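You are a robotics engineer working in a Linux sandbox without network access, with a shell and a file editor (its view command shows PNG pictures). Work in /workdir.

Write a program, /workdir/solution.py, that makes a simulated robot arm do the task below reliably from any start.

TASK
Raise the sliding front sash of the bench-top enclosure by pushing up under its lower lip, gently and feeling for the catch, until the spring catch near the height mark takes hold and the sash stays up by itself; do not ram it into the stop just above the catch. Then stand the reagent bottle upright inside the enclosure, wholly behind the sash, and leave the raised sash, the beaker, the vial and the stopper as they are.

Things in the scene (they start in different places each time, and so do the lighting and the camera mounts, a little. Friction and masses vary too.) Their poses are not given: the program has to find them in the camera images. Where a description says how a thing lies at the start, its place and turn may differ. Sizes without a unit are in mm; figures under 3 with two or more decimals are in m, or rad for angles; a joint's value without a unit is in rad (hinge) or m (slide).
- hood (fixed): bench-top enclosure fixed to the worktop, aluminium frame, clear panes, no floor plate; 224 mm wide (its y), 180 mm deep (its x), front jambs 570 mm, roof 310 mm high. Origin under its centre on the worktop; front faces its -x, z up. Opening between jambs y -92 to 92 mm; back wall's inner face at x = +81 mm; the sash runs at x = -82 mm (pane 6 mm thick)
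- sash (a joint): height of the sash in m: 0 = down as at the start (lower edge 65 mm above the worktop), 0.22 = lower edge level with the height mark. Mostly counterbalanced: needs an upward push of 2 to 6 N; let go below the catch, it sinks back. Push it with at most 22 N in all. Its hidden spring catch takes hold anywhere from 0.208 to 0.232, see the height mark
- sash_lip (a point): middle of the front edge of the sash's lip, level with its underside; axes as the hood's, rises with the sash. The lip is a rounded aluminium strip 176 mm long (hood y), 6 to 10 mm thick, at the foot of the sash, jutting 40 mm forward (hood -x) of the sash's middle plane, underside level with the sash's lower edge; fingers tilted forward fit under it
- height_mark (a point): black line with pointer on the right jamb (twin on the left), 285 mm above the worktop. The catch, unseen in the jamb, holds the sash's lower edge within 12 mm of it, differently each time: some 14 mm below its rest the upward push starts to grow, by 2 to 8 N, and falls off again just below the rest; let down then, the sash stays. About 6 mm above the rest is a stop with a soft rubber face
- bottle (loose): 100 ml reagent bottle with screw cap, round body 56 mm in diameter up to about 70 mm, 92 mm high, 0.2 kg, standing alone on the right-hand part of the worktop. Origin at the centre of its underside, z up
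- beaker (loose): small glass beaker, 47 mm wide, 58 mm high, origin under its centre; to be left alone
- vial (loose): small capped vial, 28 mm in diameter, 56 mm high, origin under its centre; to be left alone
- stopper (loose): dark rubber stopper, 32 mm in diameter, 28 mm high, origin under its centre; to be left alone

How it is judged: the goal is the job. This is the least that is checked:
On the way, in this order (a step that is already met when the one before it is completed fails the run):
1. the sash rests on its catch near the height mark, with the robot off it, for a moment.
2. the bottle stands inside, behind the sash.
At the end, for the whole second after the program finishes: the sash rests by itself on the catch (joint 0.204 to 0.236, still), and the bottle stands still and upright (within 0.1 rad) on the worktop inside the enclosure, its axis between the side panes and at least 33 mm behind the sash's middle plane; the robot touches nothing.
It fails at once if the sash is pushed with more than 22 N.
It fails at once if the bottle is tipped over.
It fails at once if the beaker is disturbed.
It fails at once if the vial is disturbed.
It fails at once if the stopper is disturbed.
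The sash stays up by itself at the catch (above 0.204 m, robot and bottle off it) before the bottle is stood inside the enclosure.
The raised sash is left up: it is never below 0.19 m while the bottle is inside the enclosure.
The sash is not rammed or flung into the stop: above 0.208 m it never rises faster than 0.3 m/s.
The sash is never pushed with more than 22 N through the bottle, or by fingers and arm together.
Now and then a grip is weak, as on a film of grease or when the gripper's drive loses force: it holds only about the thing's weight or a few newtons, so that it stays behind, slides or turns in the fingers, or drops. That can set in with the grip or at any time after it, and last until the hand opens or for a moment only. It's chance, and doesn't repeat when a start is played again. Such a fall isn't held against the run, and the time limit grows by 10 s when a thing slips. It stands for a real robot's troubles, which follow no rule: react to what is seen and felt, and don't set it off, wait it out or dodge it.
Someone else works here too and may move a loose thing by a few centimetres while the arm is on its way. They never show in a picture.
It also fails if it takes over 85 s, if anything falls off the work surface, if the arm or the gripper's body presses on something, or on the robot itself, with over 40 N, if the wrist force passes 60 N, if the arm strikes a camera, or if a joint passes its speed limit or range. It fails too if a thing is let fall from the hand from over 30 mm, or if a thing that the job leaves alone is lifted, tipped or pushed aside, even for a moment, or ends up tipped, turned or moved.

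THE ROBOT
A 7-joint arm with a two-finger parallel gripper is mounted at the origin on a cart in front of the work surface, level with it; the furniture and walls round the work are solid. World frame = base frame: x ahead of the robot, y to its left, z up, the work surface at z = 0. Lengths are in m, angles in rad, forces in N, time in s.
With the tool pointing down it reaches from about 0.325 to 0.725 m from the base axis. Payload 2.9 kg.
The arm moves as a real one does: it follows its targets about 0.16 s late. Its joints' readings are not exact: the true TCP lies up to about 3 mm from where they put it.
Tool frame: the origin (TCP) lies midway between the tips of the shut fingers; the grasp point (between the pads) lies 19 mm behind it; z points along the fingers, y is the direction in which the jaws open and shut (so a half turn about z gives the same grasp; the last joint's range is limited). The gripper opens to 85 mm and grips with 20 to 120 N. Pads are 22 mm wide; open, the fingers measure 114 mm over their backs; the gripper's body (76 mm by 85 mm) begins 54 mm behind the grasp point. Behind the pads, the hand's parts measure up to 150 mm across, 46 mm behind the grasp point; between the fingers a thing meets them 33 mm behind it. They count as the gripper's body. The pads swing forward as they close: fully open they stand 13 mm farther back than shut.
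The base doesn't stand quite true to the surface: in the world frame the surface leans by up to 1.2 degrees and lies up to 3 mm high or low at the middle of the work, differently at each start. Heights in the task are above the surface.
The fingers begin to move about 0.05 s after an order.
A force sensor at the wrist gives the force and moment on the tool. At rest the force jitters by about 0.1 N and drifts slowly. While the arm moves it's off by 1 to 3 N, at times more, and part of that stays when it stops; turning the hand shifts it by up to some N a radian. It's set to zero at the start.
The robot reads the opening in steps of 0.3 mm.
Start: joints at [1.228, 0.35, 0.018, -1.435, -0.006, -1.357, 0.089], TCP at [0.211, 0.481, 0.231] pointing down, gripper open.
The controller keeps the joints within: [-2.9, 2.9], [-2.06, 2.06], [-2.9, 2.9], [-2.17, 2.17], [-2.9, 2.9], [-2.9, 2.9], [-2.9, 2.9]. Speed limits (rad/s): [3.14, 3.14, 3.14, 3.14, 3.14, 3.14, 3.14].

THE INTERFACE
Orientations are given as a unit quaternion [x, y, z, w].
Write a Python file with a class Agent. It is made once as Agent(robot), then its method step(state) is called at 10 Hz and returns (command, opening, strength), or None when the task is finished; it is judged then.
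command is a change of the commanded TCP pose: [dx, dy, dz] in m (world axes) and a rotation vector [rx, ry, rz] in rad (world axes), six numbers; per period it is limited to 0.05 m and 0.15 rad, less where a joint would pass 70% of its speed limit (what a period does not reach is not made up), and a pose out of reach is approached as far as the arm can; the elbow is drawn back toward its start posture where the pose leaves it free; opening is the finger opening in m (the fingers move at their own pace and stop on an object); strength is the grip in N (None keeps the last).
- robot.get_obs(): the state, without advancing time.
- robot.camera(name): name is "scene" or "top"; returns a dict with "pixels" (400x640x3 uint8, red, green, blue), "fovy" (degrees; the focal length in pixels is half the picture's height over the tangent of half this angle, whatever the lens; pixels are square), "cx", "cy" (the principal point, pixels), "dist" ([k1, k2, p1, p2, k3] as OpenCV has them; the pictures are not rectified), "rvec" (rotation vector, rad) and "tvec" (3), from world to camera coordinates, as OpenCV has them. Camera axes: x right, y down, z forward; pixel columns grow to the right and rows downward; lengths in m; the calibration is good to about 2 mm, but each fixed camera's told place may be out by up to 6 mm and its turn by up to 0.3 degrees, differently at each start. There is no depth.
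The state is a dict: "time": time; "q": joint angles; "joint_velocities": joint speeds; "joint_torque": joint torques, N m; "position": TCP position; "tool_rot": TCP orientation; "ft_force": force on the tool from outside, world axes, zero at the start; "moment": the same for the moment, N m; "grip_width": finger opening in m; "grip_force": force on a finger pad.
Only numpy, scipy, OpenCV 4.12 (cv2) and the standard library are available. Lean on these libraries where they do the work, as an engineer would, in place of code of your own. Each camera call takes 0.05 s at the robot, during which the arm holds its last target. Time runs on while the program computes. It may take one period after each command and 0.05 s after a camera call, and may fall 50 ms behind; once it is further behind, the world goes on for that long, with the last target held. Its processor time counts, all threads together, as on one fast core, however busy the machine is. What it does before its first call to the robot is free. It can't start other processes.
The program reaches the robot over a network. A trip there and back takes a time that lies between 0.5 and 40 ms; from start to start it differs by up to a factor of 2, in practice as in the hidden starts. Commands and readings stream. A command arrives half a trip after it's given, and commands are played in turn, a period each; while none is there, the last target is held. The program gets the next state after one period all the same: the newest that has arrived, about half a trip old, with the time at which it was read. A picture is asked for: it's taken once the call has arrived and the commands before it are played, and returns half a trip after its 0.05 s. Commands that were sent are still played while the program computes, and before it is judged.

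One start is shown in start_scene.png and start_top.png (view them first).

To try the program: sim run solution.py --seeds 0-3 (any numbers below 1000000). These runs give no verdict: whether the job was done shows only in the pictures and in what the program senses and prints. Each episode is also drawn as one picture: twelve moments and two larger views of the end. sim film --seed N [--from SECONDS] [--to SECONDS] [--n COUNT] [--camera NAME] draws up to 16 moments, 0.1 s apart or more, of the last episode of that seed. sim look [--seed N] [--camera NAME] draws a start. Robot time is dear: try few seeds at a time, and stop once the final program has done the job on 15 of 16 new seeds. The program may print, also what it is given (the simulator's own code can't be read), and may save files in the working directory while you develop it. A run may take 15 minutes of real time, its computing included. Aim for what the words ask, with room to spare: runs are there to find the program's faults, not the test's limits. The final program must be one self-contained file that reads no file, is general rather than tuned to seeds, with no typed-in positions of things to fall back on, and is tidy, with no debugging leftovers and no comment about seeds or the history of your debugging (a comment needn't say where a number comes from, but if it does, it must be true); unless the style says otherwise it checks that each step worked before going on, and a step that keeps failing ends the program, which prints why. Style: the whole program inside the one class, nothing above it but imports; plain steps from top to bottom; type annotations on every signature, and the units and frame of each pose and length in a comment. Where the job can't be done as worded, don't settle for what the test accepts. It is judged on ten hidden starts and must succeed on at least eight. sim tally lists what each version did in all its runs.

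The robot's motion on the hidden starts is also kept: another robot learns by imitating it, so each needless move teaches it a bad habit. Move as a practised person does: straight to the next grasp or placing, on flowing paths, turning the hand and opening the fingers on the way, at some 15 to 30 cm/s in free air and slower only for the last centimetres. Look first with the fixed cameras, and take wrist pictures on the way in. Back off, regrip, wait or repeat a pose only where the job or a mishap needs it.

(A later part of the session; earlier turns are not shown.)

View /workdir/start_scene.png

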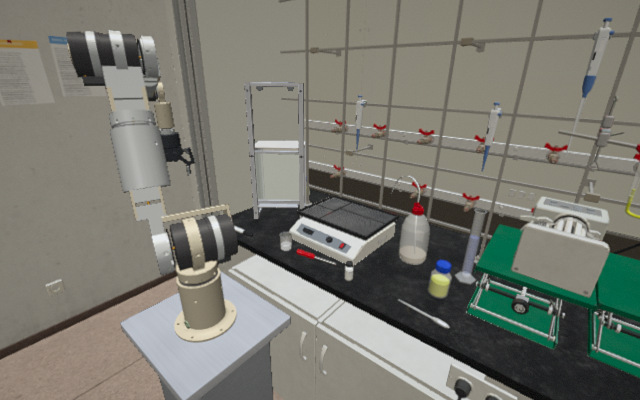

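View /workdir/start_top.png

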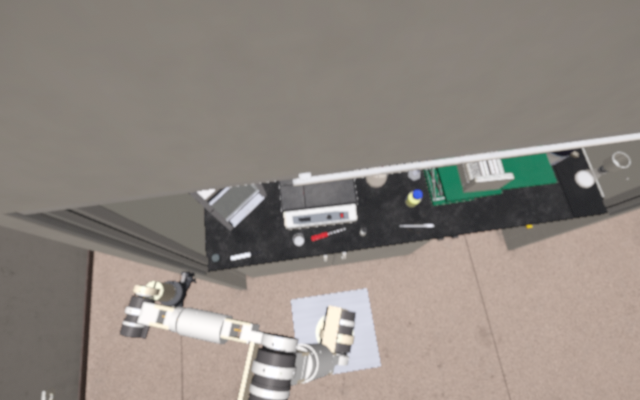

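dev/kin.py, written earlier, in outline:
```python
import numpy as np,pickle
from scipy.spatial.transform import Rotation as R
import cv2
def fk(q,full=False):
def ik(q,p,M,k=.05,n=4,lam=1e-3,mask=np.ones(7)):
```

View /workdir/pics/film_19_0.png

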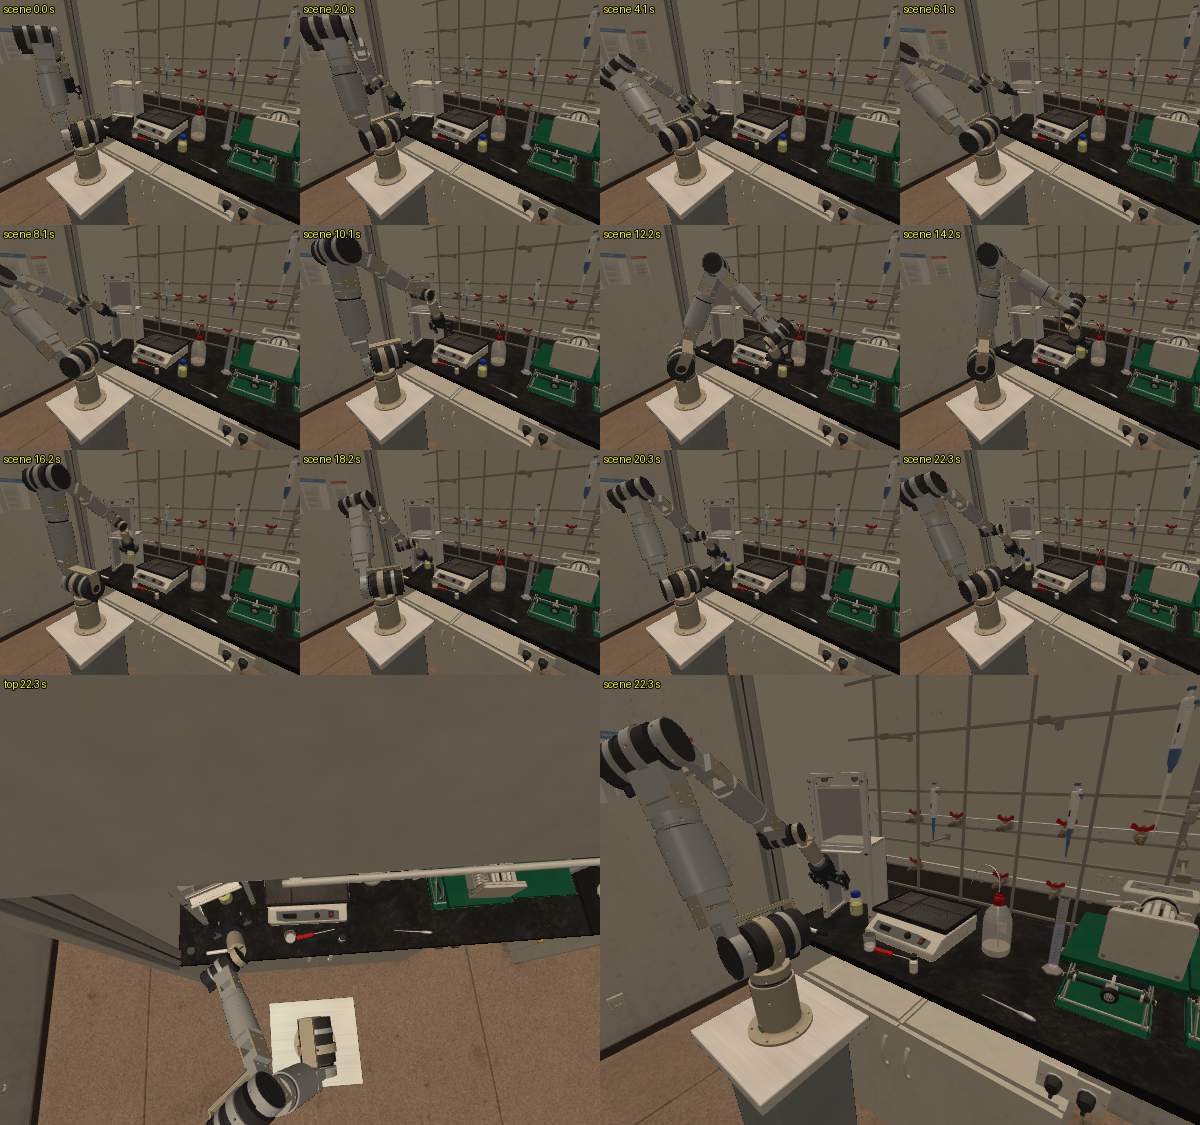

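```bash
cd /workdir/dev; cat > fit2.py <<'E'
from kin import *
L=[]
for k in('-0.29427','-0.28606'):
    log=pickle.load(open('../data/r_%s.pkl'%k,'rb'))['log']; L.append([l['s'] for l in log])
L.append([s for s,c in pickle.load(open('../data/cal.pkl','rb'))[0]])
A=[];b=[];I=[]
for li,log in enumerate(L):
  for i in range(2,len(log)-3):
    q0,q1=log[i]['q'],log[i+2]['q'];q=(q0+q1)/2;dq=(q1-q0)/(log[i+2]['time']-log[i]['time'])
    J=fk(q)[2];n=np.linalg.svd(J)[2][-1];n*=np.sign(n[2])
    if i%6==0: print(li,'%.1f'%log[i]['time'],q.round(2),n.round(2),'null v %.3f pull %.2f'%(n@dq,n@(Q0-q)),'|dq| %.2f'%np.linalg.norm(dq))
    if q[3]>-2.12 and np.linalg.norm(dq)<1.2: A.append(n*(Q0-q));b.append(n@dq)
x=np.linalg.lstsq(np.array(A),np.array(b),rcond=None);print(x[0],np.std(np.array(A)@x[0]-b),np.std(b))
E
python3 fit2.py
```

```text
0 0.8 [ 1.24  0.23 -0.07 -1.66 -0.03 -1.08  0.2 ] [-0.6  -0.14  0.72 -0.14 -0.22  0.01  0.18] null v 0.009 pull 0.00 |dq| 1.27
0 1.4 [ 1.37  0.11 -0.28 -2.07 -0.38 -0.56  0.75] [-0.66 -0.14  0.69 -0.12 -0.2  -0.02  0.14] null v -0.154 pull 0.04 |dq| 1.95
0 2.0 [ 1.51  0.22 -0.53 -2.16 -0.6  -0.38  1.15] [-0.54 -0.19  0.57 -0.11 -0.46 -0.07  0.34] null v -0.008 pull -0.21 |dq| 0.63
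0 2.6 [ 1.43  0.46 -0.62 -2.15 -0.56 -0.22  1.28] [-0.24 -0.14  0.25 -0.1  -0.7  -0.02  0.6 ] null v -0.150 pull -0.93 |dq| 0.63
0 3.2 [ 1.51  0.81 -0.78 -2.11 -0.36  0.08  1.26] [-0.04 -0.06  0.1   0.08  0.69 -0.13 -0.7 ] null v 0.391 pull 1.41 |dq| 0.85
0 3.8 [ 1.6   0.93 -0.89 -2.07 -0.11  0.15  1.1 ] [-0.05 -0.1   0.11  0.08  0.66 -0.13 -0.72] null v 0.412 pull 1.22 |dq| 0.50
0 4.4 [ 1.72  0.83 -1.03 -2.05 -0.02  0.03  0.97] [-0.01 -0.02  0.02  0.09  0.69 -0.1  -0.71] null v 0.184 pull 0.86 |dq| 0.49
0 5.0 [ 1.86  0.8  -1.19 -2.02  0.03 -0.04  0.91] [-0.   -0.03  0.02 -0.1  -0.71  0.09  0.69] null v -0.080 pull -0.68 |dq| 0.38
0 5.6 [ 1.89  0.75 -1.24 -1.99  0.02 -0.11  0.87] [-0.   -0.07  0.05 -0.1  -0.72  0.08  0.68] null v -0.029 pull -0.57 |dq| 0.09
0 6.2 [ 1.9   0.73 -1.26 -1.98  0.02 -0.14  0.85] [-0.   -0.09  0.07 -0.1  -0.72  0.07  0.67] null v 0.013 pull -0.52 |dq| 0.08
0 6.8 [ 1.92  0.71 -1.28 -1.96  0.01 -0.17  0.85] [ 0.   -0.11  0.08 -0.1  -0.72  0.07  0.67] null v 0.006 pull -0.49 |dq| 0.08
0 7.4 [ 1.93  0.7  -1.29 -1.95 -0.   -0.2   0.85] [ 0.   -0.12  0.09 -0.1  -0.72  0.06  0.66] null v 0.014 pull -0.46 |dq| 0.07
0 8.0 [ 1.96  0.71 -1.3  -1.97 -0.   -0.18  0.86] [ 0.01 -0.11  0.08 -0.1  -0.72  0.06  0.67] null v -0.018 pull -0.50 |dq| 0.06
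0 8.7 [ 1.96  0.57 -1.28 -2.01 -0.03 -0.26  0.79] [ 0.   -0.16  0.11 -0.1  -0.72  0.04  0.65] null v 0.005 pull -0.40 |dq| 0.67
0 9.3 [ 1.72  0.23 -1.15 -2.06 -0.14 -0.33  0.5 ] [-0.12 -0.21  0.23 -0.1  -0.71  0.01  0.62] null v -0.068 pull -0.12 |dq| 1.55
0 9.9 [ 1.27  0.01 -1.05 -2.05  0.09 -0.55 -0.16] [-0.7  -0.14  0.67 -0.05 -0.19 -0.01  0.08] null v -0.065 pull 0.71 |dq| 1.38
0 10.5 [ 0.69  0.09 -1.07 -1.98  0.53 -0.78 -0.95] [-0.49 -0.28  0.63 -0.08 -0.41  0.1   0.31] null v 0.054 pull 0.79 |dq| 2.46
0 11.1 [-0.27  0.32 -0.78 -1.95  1.07 -1.02 -1.84] [-0.49 -0.3   0.67 -0.08 -0.33  0.26  0.2 ] null v 0.229 pull 0.40 |dq| 1.83
0 11.8 [-0.55  0.46 -0.57 -1.94  1.28 -1.02 -2.09] [-0.5  -0.27  0.68 -0.09 -0.3   0.32  0.13] null v 0.161 pull 0.04 |dq| 0.41
0 12.4 [-0.59  0.55 -0.42 -1.93  1.39 -0.91 -2.15] [-0.51 -0.23  0.68 -0.1  -0.29  0.34  0.09] null v 0.181 pull -0.19 |dq| 0.36
0 13.0 [-0.64  0.56 -0.33 -1.93  1.4  -0.86 -2.16] [-0.52 -0.21  0.69 -0.1  -0.28  0.34  0.08] null v 0.149 pull -0.33 |dq| 0.15
0 13.6 [-0.65  0.47 -0.3  -1.93  1.29 -0.84 -2.04] [-0.54 -0.19  0.7  -0.11 -0.27  0.29  0.12] null v 0.177 pull -0.36 |dq| 0.80
0 14.2 [-0.56  0.25 -0.29 -1.9   1.04 -0.86 -1.7 ] [-0.6  -0.17  0.71 -0.12 -0.22  0.16  0.13] null v 0.170 pull -0.53 |dq| 0.63
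0 14.8 [-0.38  0.14 -0.16 -1.92  0.93 -0.78 -1.5 ] [-0.65 -0.13  0.72 -0.12 -0.14  0.09  0.09] null v 0.054 pull -0.78 |dq| 0.54
0 15.4 [-0.19  0.06 -0.02 -1.99  0.88 -0.67 -1.34] [-0.68 -0.11  0.71 -0.12 -0.06  0.04  0.05] null v -0.024 pull -0.93 |dq| 0.57
0 16.0 [ 0.06 -0.    0.11 -2.09  0.71 -0.48 -1.  ] [-0.7  -0.11  0.7  -0.11  0.02 -0.   -0.01] null v -0.147 pull -1.01 |dq| 1.75
0 16.6 [ 0.71  0.13 -0.17 -2.16 -0.1  -0.15  0.16] [-0.48 -0.1   0.5  -0.14 -0.51  0.05  0.47] null v -0.196 pull -0.42 |dq| 3.41
0 17.2 [ 1.09  0.48 -0.52 -2.02 -0.15  0.04  0.48] [-0.04 -0.03  0.07  0.08  0.69 -0.1  -0.7 ] null v 0.233 pull 0.61 |dq| 0.81
0 17.8 [ 0.99  0.64 -0.44 -1.89 -0.05  0.08  0.41] [-0.07 -0.04  0.1   0.08  0.67 -0.1  -0.72] null v 0.208 pull 0.49 |dq| 0.24
0 18.4 [ 0.97  0.67 -0.42 -1.89  0.04  0.11  0.33] [-0.1  -0.06  0.13  0.07  0.66 -0.1  -0.72] null v 0.178 pull 0.37 |dq| 0.20
0 19.0 [ 0.96  0.68 -0.4  -1.88  0.1   0.11  0.26] [-0.1  -0.06  0.13  0.07  0.66 -0.09 -0.72] null v 0.136 pull 0.27 |dq| 0.14
0 19.6 [ 1.08  0.59 -0.5  -1.95  0.18  0.07  0.21] [-0.07 -0.04  0.07  0.08  0.68 -0.09 -0.72] null v 0.080 pull 0.18 |dq| 0.79
0 20.2 [ 1.37  0.46 -0.74 -2.03  0.23 -0.06  0.22] [-0.04 -0.04  0.08 -0.1  -0.7   0.1   0.69] null v -0.036 pull -0.04 |dq| 0.78
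1 0.8 [ 1.24  0.26 -0.07 -1.63 -0.01 -1.17  0.24] [-0.59 -0.14  0.73 -0.14 -0.22  0.01  0.18] null v 0.006 pull -0.00 |dq| 1.03
1 1.4 [ 1.31  0.14 -0.22 -1.97 -0.17 -0.82  0.7 ] [-0.64 -0.14  0.7  -0.12 -0.19 -0.01  0.14] null v 0.012 pull 0.01 |dq| 1.37
1 2.0 [ 1.38  0.22 -0.38 -2.14 -0.36 -0.55  1.1 ] [-0.58 -0.18  0.63 -0.13 -0.37 -0.04  0.29] null v -0.065 pull -0.15 |dq| 0.43
1 2.6 [ 1.35  0.49 -0.44 -2.15 -0.34 -0.28  1.13] [-0.28 -0.14  0.31 -0.12 -0.67  0.    0.58] null v -0.096 pull -0.72 |dq| 0.88
1 3.2 [ 1.56  0.64 -0.69 -2.11 -0.31 -0.13  1.18] [-0.09 -0.08  0.09 -0.1  -0.72  0.05  0.66] null v -0.195 pull -0.95 |dq| 0.36
1 3.8 [ 1.75  0.59 -0.87 -2.1  -0.27 -0.21  1.14] [-0.11 -0.14  0.15 -0.1  -0.72  0.02  0.64] null v -0.088 pull -0.74 |dq| 0.57
1 4.4 [ 1.99  0.59 -1.11 -2.08 -0.27 -0.26  1.18] [-0.06 -0.18  0.13 -0.09 -0.73  0.    0.64] null v -0.039 pull -0.71 |dq| 0.57
1 5.0 [ 2.11  0.62 -1.23 -2.08 -0.27 -0.27  1.2 ] [-0.02 -0.18  0.11 -0.09 -0.73 -0.01  0.64] null v -0.022 pull -0.75 |dq| 0.08
1 5.6 [ 2.13  0.63 -1.26 -2.07 -0.26 -0.28  1.19] [-0.01 -0.18  0.11 -0.09 -0.73 -0.01  0.64] null v -0.032 pull -0.75 |dq| 0.06
1 6.2 [ 2.15  0.64 -1.28 -2.07 -0.25 -0.28  1.18] [-0.   -0.19  0.1  -0.09 -0.73 -0.01  0.65] null v -0.027 pull -0.75 |dq| 0.06
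1 6.8 [ 2.17  0.65 -1.31 -2.07 -0.24 -0.28  1.17] [ 0.01 -0.19  0.1  -0.09 -0.73 -0.01  0.65] null v -0.023 pull -0.74 |dq| 0.06
1 7.4 [ 2.19  0.66 -1.33 -2.06 -0.24 -0.29  1.17] [ 0.01 -0.19  0.1  -0.09 -0.73 -0.01  0.65] null v -0.019 pull -0.74 |dq| 0.05
1 8.0 [ 2.21  0.66 -1.35 -2.06 -0.23 -0.29  1.16] [ 0.02 -0.19  0.09 -0.09 -0.73 -0.01  0.65] null v -0.013 pull -0.74 |dq| 0.06
1 8.6 [ 2.22  0.67 -1.38 -2.06 -0.23 -0.29  1.16] [ 0.03 -0.19  0.09 -0.09 -0.73 -0.01  0.65] null v -0.016 pull -0.75 |dq| 0.04
1 9.2 [ 2.23  0.68 -1.39 -2.06 -0.22 -0.3   1.15] [ 0.04 -0.19  0.09 -0.09 -0.73 -0.01  0.65] null v -0.015 pull -0.74 |dq| 0.04
1 9.8 [ 2.23  0.7  -1.39 -2.06 -0.21 -0.28  1.16] [ 0.03 -0.18  0.08 -0.09 -0.73  0.    0.65] null v -0.016 pull -0.76 |dq| 0.10
1 10.4 [ 2.19  0.7  -1.35 -2.07 -0.19 -0.26  1.14] [ 0.02 -0.17  0.08 -0.09 -0.73  0.01  0.65] null v -0.022 pull -0.74 |dq| 0.12
2 0.6 [ 1.23  0.23 -0.06 -1.6  -0.04 -1.2   0.14] [-0.6  -0.14  0.73 -0.14 -0.2   0.    0.16] null v 0.008 pull 0.00 |dq| 0.86
2 1.2 [ 1.22 -0.01 -0.21 -1.92 -0.21 -0.85  0.35] [-0.71 -0.11  0.69 -0.1  -0.01 -0.   -0.01] null v 0.013 pull 0.06 |dq| 1.10
2 1.8 [ 1.14 -0.14 -0.31 -2.13 -0.44 -0.57  0.61] [-0.72 -0.05  0.63 -0.06  0.19  0.03 -0.2 ] null v -0.152 pull 0.23 |dq| 0.53
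2 2.4 [ 1.15 -0.15 -0.33 -2.16 -0.49 -0.52  0.66] [-0.71 -0.05  0.62 -0.06  0.22  0.04 -0.23] null v -0.005 pull 0.30 |dq| 0.01
2 3.1 [ 1.48 -0.19 -0.63 -2.17 -0.67 -0.54  0.81] [-0.7   0.04  0.55 -0.03  0.3   0.1  -0.32] null v -2.202 pull 0.88 |dq| 2.22
2 3.7 [ 1.2  -0.24 -0.63 -2.17 -0.51 -0.43  0.47] [-0.6   0.07  0.45  0.01  0.47  0.07 -0.46] null v 2.672 pull 0.66 |dq| 2.75
2 4.3 [ 0.83 -0.22 -0.62 -2.16  0.05 -0.29 -0.24] [-0.45  0.06  0.31  0.05  0.59 -0.07 -0.59] null v 0.326 pull -0.07 |dq| 1.06
2 4.9 [ 0.92 -0.21 -0.79 -2.13  0.21 -0.26 -0.43] [-0.35  0.08  0.2   0.07  0.64 -0.1  -0.64] null v 0.164 pull -0.21 |dq| 0.18
2 5.6 [ 0.83 -0.2  -0.73 -2.13  0.28 -0.26 -0.47] [-0.4   0.07  0.24  0.06  0.61 -0.11 -0.62] null v 0.220 pull -0.29 |dq| 0.56
2 6.2 [ 0.17 -0.19 -0.28 -2.16  0.5  -0.23 -0.48] [-0.56 -0.02  0.42  0.    0.49 -0.12 -0.5 ] null v 0.424 pull -0.88 |dq| 1.19
2 6.8 [-0.4  -0.14  0.11 -2.16  0.19 -0.16  0.18] [-0.53 -0.07  0.46 -0.    0.51 -0.07 -0.48] null v -0.450 pull -0.91 |dq| 2.11
2 7.4 [-0.32 -0.07 -0.03 -2.16 -0.56 -0.13  1.08] [-0.63 -0.09  0.62 -0.06  0.34 -0.01 -0.31] null v -0.518 pull -0.51 |dq| 0.73
[-0.019  1.366  0.076 -0.164  0.617  1.094  0.02 ] 0.028304021235739423 0.11567865247863057
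```

```bash
cd /workdir/dev; cat >> fit2.py <<'E'
A=np.array(A);b=np.array(b)
for m in([1,2,3,4,5],[1,2,3,4,5,6],[1,2,3],[1,4,5],[1,2,4,5]):
    x=np.linalg.lstsq(A[:,m].sum(1,keepdims=True),b,rcond=None)[0];print(m,x,np.std(A[:,m].sum(1)*x-b))
from scipy.optimize import nnls
W=nnls(A,b)[0];print(W)
for k in('-0.29427',):
    log=pickle.load(open('../data/r_%s.pkl'%k,'rb'))['log'];q=Q0.copy()
    for i,l in enumerate(log[:-3]):
        p,M,_=fk(q);c=l['c'][0];n=ik(q,p+c[:3],R.from_rotvec(c[3:]).as_matrix()@M,.1,mask=W)
        q=q+(n-q)*min(1,.22/np.abs(n-q).max())
        if i%8==0 or 155<i<168: print(i,q.round(2),log[i+3]['s']['q'].round(2))
E
python3 fit2.py | tail -48
```

```text
2 5.6 [ 0.83 -0.2  -0.73 -2.13  0.28 -0.26 -0.47] [-0.4   0.07  0.24  0.06  0.61 -0.11 -0.62] null v 0.220 pull -0.29 |dq| 0.56
2 6.2 [ 0.17 -0.19 -0.28 -2.16  0.5  -0.23 -0.48] [-0.56 -0.02  0.42  0.    0.49 -0.12 -0.5 ] null v 0.424 pull -0.88 |dq| 1.19
2 6.8 [-0.4  -0.14  0.11 -2.16  0.19 -0.16  0.18] [-0.53 -0.07  0.46 -0.    0.51 -0.07 -0.48] null v -0.450 pull -0.91 |dq| 2.11
2 7.4 [-0.32 -0.07 -0.03 -2.16 -0.56 -0.13  1.08] [-0.63 -0.09  0.62 -0.06  0.34 -0.01 -0.31] null v -0.518 pull -0.51 |dq| 0.73
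[-0.019  1.366  0.076 -0.164  0.617  1.094  0.02 ] 0.028304021235739423 0.11567865247863057
[1, 2, 3, 4, 5] [0.472] 0.05727051249347659
[1, 2, 3, 4, 5, 6] [0.147] 0.05739306277233802
[1, 2, 3] [0.51] 0.10096055887569644
[1, 4, 5] [0.732] 0.04692953738846115
[1, 2, 4, 5] [0.417] 0.07249513670720867
[0.    1.274 0.144 0.    0.63  1.054 0.011]
0 [ 1.23  0.34  0.01 -1.46 -0.01 -1.33  0.1 ] [ 1.23  0.33  0.01 -1.47 -0.01 -1.32  0.1 ]
8 [ 1.3   0.13 -0.19 -1.91 -0.14 -0.76  0.43] [ 1.31  0.12 -0.19 -1.95 -0.19 -0.72  0.5 ]
16 [ 1.57  0.22 -0.58 -2.15 -0.55 -0.38  1.08] [ 1.51  0.21 -0.53 -2.16 -0.6  -0.38  1.15]
24 [ 1.44  0.55 -0.65 -2.13 -0.42 -0.15  1.18] [ 1.43  0.57 -0.65 -2.15 -0.53 -0.12  1.29]
32 [ 1.57  0.94 -0.86 -2.07 -0.11  0.17  1.11] [ 1.58  0.95 -0.87 -2.08 -0.17  0.17  1.16]
40 [ 1.71  0.83 -1.01 -2.05  0.01  0.03  0.93] [ 1.72  0.83 -1.03 -2.05 -0.02  0.03  0.97]
48 [ 1.88  0.77 -1.22 -2.    0.05 -0.08  0.86] [ 1.88  0.77 -1.22 -2.01  0.03 -0.08  0.89]
56 [ 1.9   0.74 -1.25 -1.98  0.06 -0.13  0.82] [ 1.9   0.74 -1.25 -1.98  0.02 -0.13  0.86]
64 [ 1.92  0.72 -1.28 -1.96  0.05 -0.17  0.81] [ 1.92  0.71 -1.28 -1.96  0.01 -0.17  0.85]
72 [ 1.94  0.7  -1.3  -1.94  0.04 -0.21  0.8 ] [ 1.94  0.69 -1.3  -1.94 -0.01 -0.2   0.86]
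80 [ 1.96  0.69 -1.3  -1.97  0.04 -0.21  0.81] [ 1.96  0.66 -1.29 -1.98 -0.01 -0.22  0.84]
88 [ 1.78  0.27 -1.2  -2.06 -0.1  -0.31  0.51] [ 1.72  0.22 -1.15 -2.07 -0.14 -0.32  0.51]
96 [ 1.19  0.   -1.09 -2.03  0.18 -0.61 -0.31] [ 1.17  0.01 -1.11 -2.03  0.21 -0.62 -0.38]
104 [ 0.07  0.21 -0.9  -1.95  0.86 -0.92 -1.51] [-0.    0.23 -0.88 -1.95  0.9  -0.95 -1.59]
112 [-0.55  0.45 -0.58 -1.94  1.27 -1.03 -2.08] [-0.55  0.46 -0.57 -1.94  1.28 -1.03 -2.09]
120 [-0.62  0.56 -0.36 -1.93  1.4  -0.87 -2.17] [-0.6   0.57 -0.38 -1.93  1.4  -0.88 -2.17]
128 [-0.68  0.53 -0.28 -1.94  1.36 -0.83 -2.15] [-0.66  0.53 -0.3  -1.93  1.36 -0.84 -2.13]
136 [-0.57  0.26 -0.3  -1.89  1.05 -0.87 -1.72] [-0.57  0.25 -0.3  -1.9   1.04 -0.87 -1.7 ]
144 [-0.3   0.13 -0.15 -1.93  0.92 -0.76 -1.46] [-0.32  0.11 -0.11 -1.94  0.91 -0.75 -1.44]
152 [-0.02  0.02  0.02 -2.05  0.84 -0.58 -1.23] [-0.04  0.01  0.06 -2.06  0.83 -0.56 -1.2 ]
156 [ 0.15 -0.    0.15 -2.11  0.58 -0.39 -0.79] [ 0.17 -0.01  0.17 -2.12  0.5  -0.37 -0.67]
157 [ 0.2  -0.    0.2  -2.14  0.43 -0.33 -0.57] [ 0.24  0.    0.17 -2.14  0.35 -0.32 -0.46]
158 [ 0.41  0.03  0.05 -2.14  0.27 -0.28 -0.35] [ 0.37  0.02  0.11 -2.16  0.19 -0.27 -0.25]
159 [ 0.63  0.08 -0.11 -2.13  0.12 -0.23 -0.13] [ 0.53  0.06 -0.01 -2.16  0.03 -0.21 -0.03]
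160 [ 0.75  0.12 -0.19 -2.15 -0.05 -0.17  0.09] [ 0.72  0.12 -0.16 -2.16 -0.12 -0.15  0.18]
161 [ 0.92  0.18 -0.33 -2.15 -0.2  -0.11  0.31] [ 0.89  0.19 -0.32 -2.16 -0.22 -0.09  0.35]
162 [ 1.08  0.27 -0.48 -2.14 -0.24 -0.04  0.43] [ 1.03  0.26 -0.45 -2.15 -0.24 -0.03  0.43]
163 [ 1.15  0.33 -0.56 -2.12 -0.2   0.01  0.45] [ 1.1   0.32 -0.52 -2.13 -0.24  0.01  0.47]
164 [ 1.18  0.38 -0.59 -2.1  -0.16  0.03  0.45] [ 1.13  0.38 -0.55 -2.1  -0.2   0.02  0.49]
165 [ 1.18  0.44 -0.59 -2.07 -0.13  0.04  0.46] [ 1.13  0.44 -0.55 -2.07 -0.17  0.04  0.49]
166 [ 1.15  0.49 -0.57 -2.03 -0.1   0.05  0.46] [ 1.1   0.49 -0.53 -2.02 -0.15  0.04  0.49]
167 [ 1.1   0.54 -0.53 -1.97 -0.09  0.05  0.45] [ 1.06  0.53 -0.5  -1.98 -0.13  0.05  0.48]
168 [ 1.05  0.58 -0.49 -1.93 -0.08  0.05  0.44] [ 1.02  0.57 -0.47 -1.94 -0.12  0.05  0.46]
176 [ 1.    0.68 -0.44 -1.88  0.04  0.1   0.35] [ 0.98  0.67 -0.43 -1.89  0.01  0.1   0.35]
184 [ 0.98  0.69 -0.42 -1.87  0.12  0.11  0.26] [ 0.96  0.68 -0.4  -1.88  0.1   0.11  0.26]
192 [ 1.18  0.56 -0.58 -1.98  0.22  0.05  0.21] [ 1.19  0.53 -0.59 -2.    0.21  0.04  0.21]
200 [ 1.57  0.42 -0.92 -2.02  0.22 -0.23  0.26] [ 1.57  0.4  -0.91 -2.03  0.2  -0.23  0.26]
```

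```bash
cd /workdir/dev; cat > opt.py <<'E'
import os;os.environ['OMP_NUM_THREADS']='1';os.environ['OPENBLAS_NUM_THREADS']='1'
import numpy as np,sys
from kin import AX,OFF,Q0,LIM
from scipy.interpolate import BSpline
from scipy.spatial.transform import Rotation as R
np.set_printoptions(precision=3,suppress=True,linewidth=190)
W=np.array([0,1.274,.144,0,.63,1.054,.011])
def fk(q):
    n=len(q);M=np.tile(np.eye(3),(n,1,1));p=np.zeros((n,3));ps=[];zs=[]
    for j in range(7):
        ps.append(p);zs.append(M@AX[j]);c,s=np.cos(q[:,j]),np.sin(q[:,j])*AX[j].sum();X=np.zeros((n,3,3))
        if AX[j,2]: X[:,0,0]=X[:,1,1]=c;X[:,1,0]=s;X[:,0,1]=-s;X[:,2,2]=1
        else: X[:,0,0]=X[:,2,2]=c;X[:,0,2]=s;X[:,2,0]=-s;X[:,1,1]=1
        M=M@X;p=p+M@OFF[j]
    zs=np.stack(zs,1);J=np.concatenate([np.cross(zs,p[:,None]-np.stack(ps,1)),zs],2).transpose(0,2,1)
    return p,M*[-1,-1,1],J
def ik(q,p,M):
    for i in range(2):
        a,A,J=fk(q);D=M@A.transpose(0,2,1);e=np.c_[p-a,.5*(D[:,2,1]-D[:,1,2]),.5*(D[:,0,2]-D[:,2,0]),.5*(D[:,1,0]-D[:,0,1])]
        g=.1*W*(Q0-q)*(i==0)
        dq=g+(J.transpose(0,2,1)@np.linalg.solve(J@J.transpose(0,2,1)+1e-5*np.eye(6),e[...,None]-J@g[...,None]))[...,0]
        q=q+np.clip(dq,-.5,.5)
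    return q
def reach(P,fold):
    arm=P[:,:3]-[0,0,.228];al=arm[:,0]*np.cos(P[:,3])+arm[:,1]*np.sin(P[:,3])
    c=((arm**2).sum(1)+.296**2-fold**2)/(2*.296*np.hypot(al,arm[:,2]))
    P=P.copy();P[:,4]=np.maximum(P[:,4],np.where(c<1,np.arccos(np.clip(c,-1,1))-np.arctan2(arm[:,2],al),0));return P
def plan(p0,poses,v0,speed,v1,fold):
    C=np.vstack([p0,reach(np.array(poses),fold)]);d=min(2,len(poses));kn=np.r_[[0]*d,np.linspace(0,1,len(C)-d+1),[1]*d]
    path=BSpline(kn,C,d)(np.linspace(0,1,100));mv=np.diff(path,axis=0)*[1,1,1,.25,.25];L=np.linalg.norm(mv,axis=1)+1e-9
    bend=np.linalg.norm(np.diff(mv/L[:,None],axis=0),axis=1)/L[1:];s=np.r_[0,np.cumsum(L)]
    cap=np.r_[v0,np.minimum(speed,np.sqrt(.5/(bend+1e-6))),v1]
    v=np.sqrt((cap**2+np.abs(s[:,None]-s)).min(1));t=np.r_[0,np.cumsum(2*L/(v[1:]+v[:-1]))]
    T=np.linspace(0,t[-1],max(1,round(t[-1]*10))+1)[1:]
    return np.array([np.interp(T,t,c) for c in path.T]).T
def turn(P): return R.from_euler('ZYZ',np.c_[P[:,3],np.pi/2+P[:,4],np.full(len(P),np.pi)]).as_matrix()
def build(x,h,b):
    c,s=np.cos(h[3]),np.sin(h[3])
    hp=lambda X,Y,Z,t=0,p=.8:np.array([h[0]+c*X-s*Y,h[1]+s*X+c*Y,Z,h[3]+t,p])
    lip=lambda a,z,p=x['lp']:hp(-.122+a,x['ly'],.065+z,x['lt'],p)
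    segs=[];cur=[np.array([.211,.481,.248,1.157,1.5708]),0]
    def go(tag,poses,sp,v1,fold):
        P=plan(cur[0],poses,cur[1],sp,v1,fold);segs.append((tag,P));cur[:]=P[-1],v1
    F=x['F1']
    go(0,[lip(-.08,.07,x['ap']),lip(-.06,-.02),lip(-.035,-.031)],.28,.1,F);go(0,[lip(.003,-.033),lip(.003,-.015)],.1,.06,F)
    go(1,[lip(0,z) for z in np.linspace(0,.165,6)],.15,.02,F);go(1,[cur[0]+[0,0,.04,0,0]],.015,0,0)
    az=np.arctan2(b[1],b[0]);T=np.array([np.r_[b[:2],.056,az+t,.8] for t in np.arange(x['gt'],1.45,.05)])
    bk=lambda P,d:P-np.r_[turn(P[None])[0,:,2]*d,0,0]
    F=x['F2']
    ok=(reach(T,F)[:,4]<.801);g=T[ok.argmax()] if ok.any() else T[-1]
    pol=lambda r,a,z,t,p:np.array([r*np.cos(a),r*np.sin(a),z,a+t,p])
    go(2,[hp(-.175,.02,x['z0'],x['t0'],x['p0']),hp(-.175,-.14,x['z1'],x['t1'],x['p1']),pol(x['r2'],-.15,x['z2'],x['t2'],x['p2']),bk(g,.16),bk(g,.09)],.28,.1,F)
    go(2,[bk(g,.06),g],.12,0,F);segs.append((2,np.tile(g,(6,1))))
    F=x['F3']
    go(3,[g+[0,0,.08,0,0],g+[0,.01,.14,0,0],pol(x['r4'],-.1,x['z4'],x['t4'],.8),hp(x['x5'],-.14,x['z5'],x['t5']),hp(x['x6'],x['y6'],x['z6'],x['t6']),hp(x['x7'],0,x['z7'],x['t7']),hp(-.022,0,.09),hp(-.022,0,.08)],x['v'],.03,F)
    go(3,[hp(-.022,0,.056)],.03,0,0);segs.append((4,np.tile(cur[0],(4,1))))
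    go(4,[hp(-.08,0,.10),hp(-.15,0,.15)],.2,0,x['F2'])
    return np.vstack([P for t,P in segs]),np.concatenate([[t]*len(P) for t,P in segs])
# spheres in the tool frame (x: toward the hand's top, y, z from the hold point), radius
HAND=np.array([[0,y*s,z,r] for s in(1,-1) for y,z,r in((.046,.003,.013),(.045,-.02,.015),(.054,-.048,.021),(.005,-.075,.039))]+[[0,0,z,r] for z,r in((-.105,.039),(-.13,.039),(-.17,.031),(-.2,.031),(-.23,.031),(-.296,.05))])
def box(p,lo,hi): return np.linalg.norm(np.maximum(0,np.maximum(np.array(lo)-p,p-np.array(hi))),axis=-1)
def clear(P,tag,h):
    M=turn(P);out=[]
    M0=turn(np.array([[0,0,0,0,.8]]))[0];B=np.c_[np.array([[0,0,-.034],[0,0,0],[0,0,.028]])@M0,[.03,.028,.023]]
    for S,m in((HAND,(tag>=2)),(B,tag==3)):
        p=P[m,None,:3]+S[:,:3]@M[m].transpose(0,2,1);c,s=np.cos(h[3]),np.sin(h[3]);d=p-h[:3]
        l=np.stack([c*d[...,0]+s*d[...,1],-s*d[...,0]+c*d[...,1],d[...,2]],-1);late=(np.flatnonzero(m)>np.flatnonzero(tag==2)[0]+8)
        a=np.abs(l[...,1]);l[...,1]=a
        out.append([(box(l,[-.122,-1,.273],[.1,.088,.6])-S[:,3])[late].min(),(box(l,[-.092,.092,0],[.09,.112,.6])-S[:,3]).min(),
          (np.minimum(box(p,[.5,-.175,0],[.75,.16,.09]),box(p,[.35,-.0,0],[.5,.17,.06]))-S[:,3])[P[m,1]>-.19].min(),(box(p,[.56,-.34,0],[.67,-.21,.3])-S[:,3])[P[m,1]>-.2].min()])
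    return np.min(out,0)
CASES=[([.52,.338,0,.37],[.52,-.36]),([.535,.32,0,.5],[.4,-.24]),([.52,.34,0,.66],[.46,-.39]),([.6,.326,0,.33],[.445,-.274]),([.63,.37,0,.4],[.55,-.37]),([.62,.335,0,.68],[.44,-.24]),([.575,.375,0,.35],[.41,-.29]),([.56,.326,0,.58],[.52,-.25])]
def evaluate(xs,verbose=False):
    E=[build(x,np.array(h),np.array(b))+(np.array(h),) for x in xs for h,b in CASES];N=max(len(e[0]) for e in E)
    P=np.array([np.vstack([e[0],np.tile(e[0][-1],(N-len(e[0]),1))]) for e in E]);M=turn(P.reshape(-1,5)).reshape(len(E),N,3,3);T=P[...,:3]+.017*M[...,2]
    q=np.tile(Q0,(len(E),1));Q=[q]
    for i in range(N): q=ik(q,T[:,i],M[:,i]);Q.append(q)
    Q=np.stack(Q,1);cost=[]
    for (p,tag,h),q in zip(E,Q):
        q=q[:len(p)+1];v=np.abs(np.diff(q,axis=0)).max(1)*10;q=q[1:]
        vm=np.array([v[tag==t].max() for t in range(5)]);q4=np.array([q[tag==t,3].min() for t in range(5)]);cl=clear(p,tag,h)
        tilt=p[tag==3,4].max()-.8;l=p[tag==1,4];q2=q[tag==2,1].min()
        c=3*(np.maximum(vm-1.3,0)**2).sum()+40*np.maximum(-2.135-q4,0).sum()+150*np.maximum([.02,.025,.035,.04]-cl,0).sum()+2*tilt+1.5*l[0]+1.5*l[-1]+.02*len(p)+5*max(.12-q2,0)+.08*v.sum()*.1*3
        cost.append(c)
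        if verbose: print('v',vm.round(1),'q4',q4.round(2),'clear',(cl*1000).round(),'tilt %.2f lip %.2f %.2f q2 %.2f T %.1f q1max %.2f cost %.1f'%(tilt,l[0],l[-1],q2,len(p)/10,q[:,0].max(),c))
    c=np.array(cost).reshape(len(xs),-1);return c.mean(1)+.3*c.max(1)
X=dict(lp=(.6,.08,.55,.9),ly=(.03,.015,-.04,.04),lt=(-.2,.12,-.25,.25),ap=(1.,.1,.6,1.5),F1=(.39,.008,.37,.43),gt=(.7,.1,.55,1),F2=(.4,.01,.37,.45),z0=(.24,.01,.21,.25),t0=(-.1,.1,-.4,.4),p0=(.9,.1,.6,1.4),z1=(.2,.02,.15,.26),t1=(0,.15,-.6,.8),p1=(1.1,.1,.8,1.5),r2=(.53,.02,.42,.6),z2=(.18,.02,.15,.25),t2=(.4,.15,-.5,1),p2=(1.,.1,.8,1.5),
 F3=(.4,.008,.37,.43),r4=(.55,.02,.45,.6),z4=(.2,.015,.185,.26),t4=(.4,.15,-.2,1),x5=(-.16,.01,-.2,-.12),z5=(.2,.015,.17,.26),t5=(.2,.15,-.5,.7),x6=(-.15,.01,-.2,-.11),y6=(0,.01,-.04,.03),z6=(.16,.015,.1,.22),t6=(.1,.1,-.4,.5),x7=(-.09,.01,-.12,-.05),z7=(.115,.01,.085,.15),t7=(0,.05,-.2,.3),v=(.24,.02,.2,.28))
K=list(X);mu,sg,lo,hi=np.array([X[k] for k in K]).T
def ev(A): return evaluate([dict(zip(K,a)) for a in A])
if __name__=='__main__':
    from multiprocessing import Pool
    evaluate([dict(zip(K,mu))],True);rng=np.random.default_rng(0)
    with Pool(4) as pool:
        for it in range(45):
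            A=np.clip(mu+sg*rng.normal(size=(96,len(K))),lo,hi);c=np.concatenate(pool.map(ev,np.split(A,4)));e=A[np.argsort(c)[:16]]
            sg=.8*sg+.2*np.sqrt(((e-mu)**2).mean(0))*1.05;mu=e.mean(0)
            if it%10==0:print(it,np.sort(c)[:3],flush=True)
    print({k:round(float(m),3) for k,m in zip(K,mu)});evaluate([dict(zip(K,mu))],True)
E
time python3 opt.py
```

```text
v [1.  0.5 1.9 3.9 3.1] q4 [-2.13 -2.09 -2.07 -2.34 -2.42] clear [22. 15. 44. -1.] tilt 0.32 lip 1.01 0.73 q2 0.06 T 19.4 q1max 2.23 cost 67.8
v [0.6 0.7 2.4 5.4 0.9] q4 [-2.11 -2.08 -2.04 -2.25 -2.11] clear [20. 15. 45. 57.] tilt 0.29 lip 1.10 0.84 q2 0.06 T 18.8 q1max 2.13 cost 70.6
v [0.6 0.9 2.5 2.  0.9] q4 [-2.1  -2.09 -2.02 -2.19 -2.14] clear [20. 15. 45. 20.] tilt 0.28 lip 1.14 0.89 q2 0.03 T 19.5 q1max 2.13 cost 22.9
v [1.1 0.3 1.6 3.1 0.6] q4 [-2.12 -2.04 -1.97 -2.22 -2.03] clear [30. 15. 38. 35.] tilt 0.13 lip 0.75 0.60 q2 0.19 T 18.8 q1max 1.90 cost 24.7
v [1.1 0.4 1.3 2.7 0.6] q4 [-2.07 -1.97 -1.89 -2.1  -1.98] clear [ 30.  15.  42. -13.] tilt 0.00 lip 0.60 0.60 q2 0.23 T 19.5 q1max 1.76 cost 23.0
v [0.8 0.5 1.2 0.7 0.5] q4 [-2.09 -2.09 -1.95 -2.03 -2.09] clear [30. 15. 31. 42.] tilt 0.01 lip 0.85 0.66 q2 0.16 T 18.6 q1max 1.44 cost 9.9
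v [1.4 0.4 1.3 3.7 1.2] q4 [-2.11 -2.03 -1.97 -2.31 -2.41] clear [30. 15. 45. 45.] tilt 0.13 lip 0.62 0.60 q2 0.18 T 19.4 q1max 1.96 cost 45.6
v [0.7 0.7 2.2 2.1 0.7] q4 [-2.11 -2.08 -2.   -2.13 -2.08] clear [28. 15. 36.  3.] tilt 0.21 lip 1.04 0.80 q2 0.11 T 18.3 q1max 1.92 cost 20.3
0 [23.985 30.474 30.62 ]
10 [16.774 16.902 16.952]
20 [14.889 14.895 14.994]
30 [14.406 14.537 14.54 ]
40 [14.092 14.197 14.223]
{'lp': 0.581, 'ly': 0.008, 'lt': -0.216, 'ap': 1.32, 'F1': 0.389, 'gt': 0.556, 'F2': 0.386, 'z0': 0.216, 't0': -0.152, 'p0': 1.222, 'z1': 0.225, 't1': -0.093, 'p1': 1.381, 'r2': 0.478, 'z2': 0.239, 't2': 0.653, 'p2': 1.182, 'F3': 0.41, 'r4': 0.453, 'z4': 0.202, 't4': 0.398, 'x5': -0.176, 'z5': 0.24, 't5': 0.418, 'x6': -0.124, 'y6': 0.026, 'z6': 0.126, 't6': 0.491, 'x7': -0.082, 'z7': 0.09, 't7': 0.059, 'v': 0.235}
v [0.7 0.5 1.3 1.5 0.7] q4 [-2.11 -2.09 -2.   -2.14 -2.06] clear [23. 16. 51. 51.] tilt 0.29 lip 1.04 0.76 q2 0.17 T 20.1 q1max 2.14 cost 11.2
v [0.6 0.7 1.3 1.5 0.8] q4 [-2.1  -2.08 -1.99 -2.1  -2.08] clear [ 20.  16.  57. 107.] tilt 0.27 lip 1.10 0.85 q2 0.17 T 19.3 q1max 2.04 cost 11.1
v [0.6 0.9 1.3 1.1 1. ] q4 [-2.09 -2.09 -1.99 -2.12 -2.12] clear [20. 16. 59. 78.] tilt 0.25 lip 1.13 0.88 q2 0.12 T 20.2 q1max 2.01 cost 11.1
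v [1.2 0.4 1.2 1.1 0.8] q4 [-2.08 -2.04 -1.97 -2.06 -1.99] clear [30. 16. 56. 87.] tilt 0.23 lip 0.79 0.58 q2 0.16 T 19.6 q1max 1.88 cost 9.9
v [1.4 0.3 1.2 1.5 0.6] q4 [-2.05 -1.99 -1.84 -2.02 -1.94] clear [30. 16. 47. 44.] tilt 0.23 lip 0.58 0.58 q2 0.20 T 20.6 q1max 1.74 cost 9.9
v [1.2 0.5 1.3 1.4 0.5] q4 [-2.1  -2.1  -1.98 -2.02 -2.12] clear [30. 16. 39. 88.] tilt 0.23 lip 0.83 0.64 q2 0.14 T 19.5 q1max 1.31 cost 10.1
v [1.2 0.3 1.2 1.3 0.7] q4 [-2.08 -2.03 -1.97 -2.11 -2.  ] clear [ 30.  16.  73. 103.] tilt 0.24 lip 0.69 0.58 q2 0.14 T 20.0 q1max 1.95 cost 10.0
v [0.8 0.7 1.3 1.  1.2] q4 [-2.09 -2.08 -1.96 -2.01 -2.05] clear [28. 16. 44. 32.] tilt 0.23 lip 1.04 0.80 q2 0.20 T 19.0 q1max 1.86 cost 11.6

real	1m11.526s
user	4m6.848s
sys	0m1.077s
```

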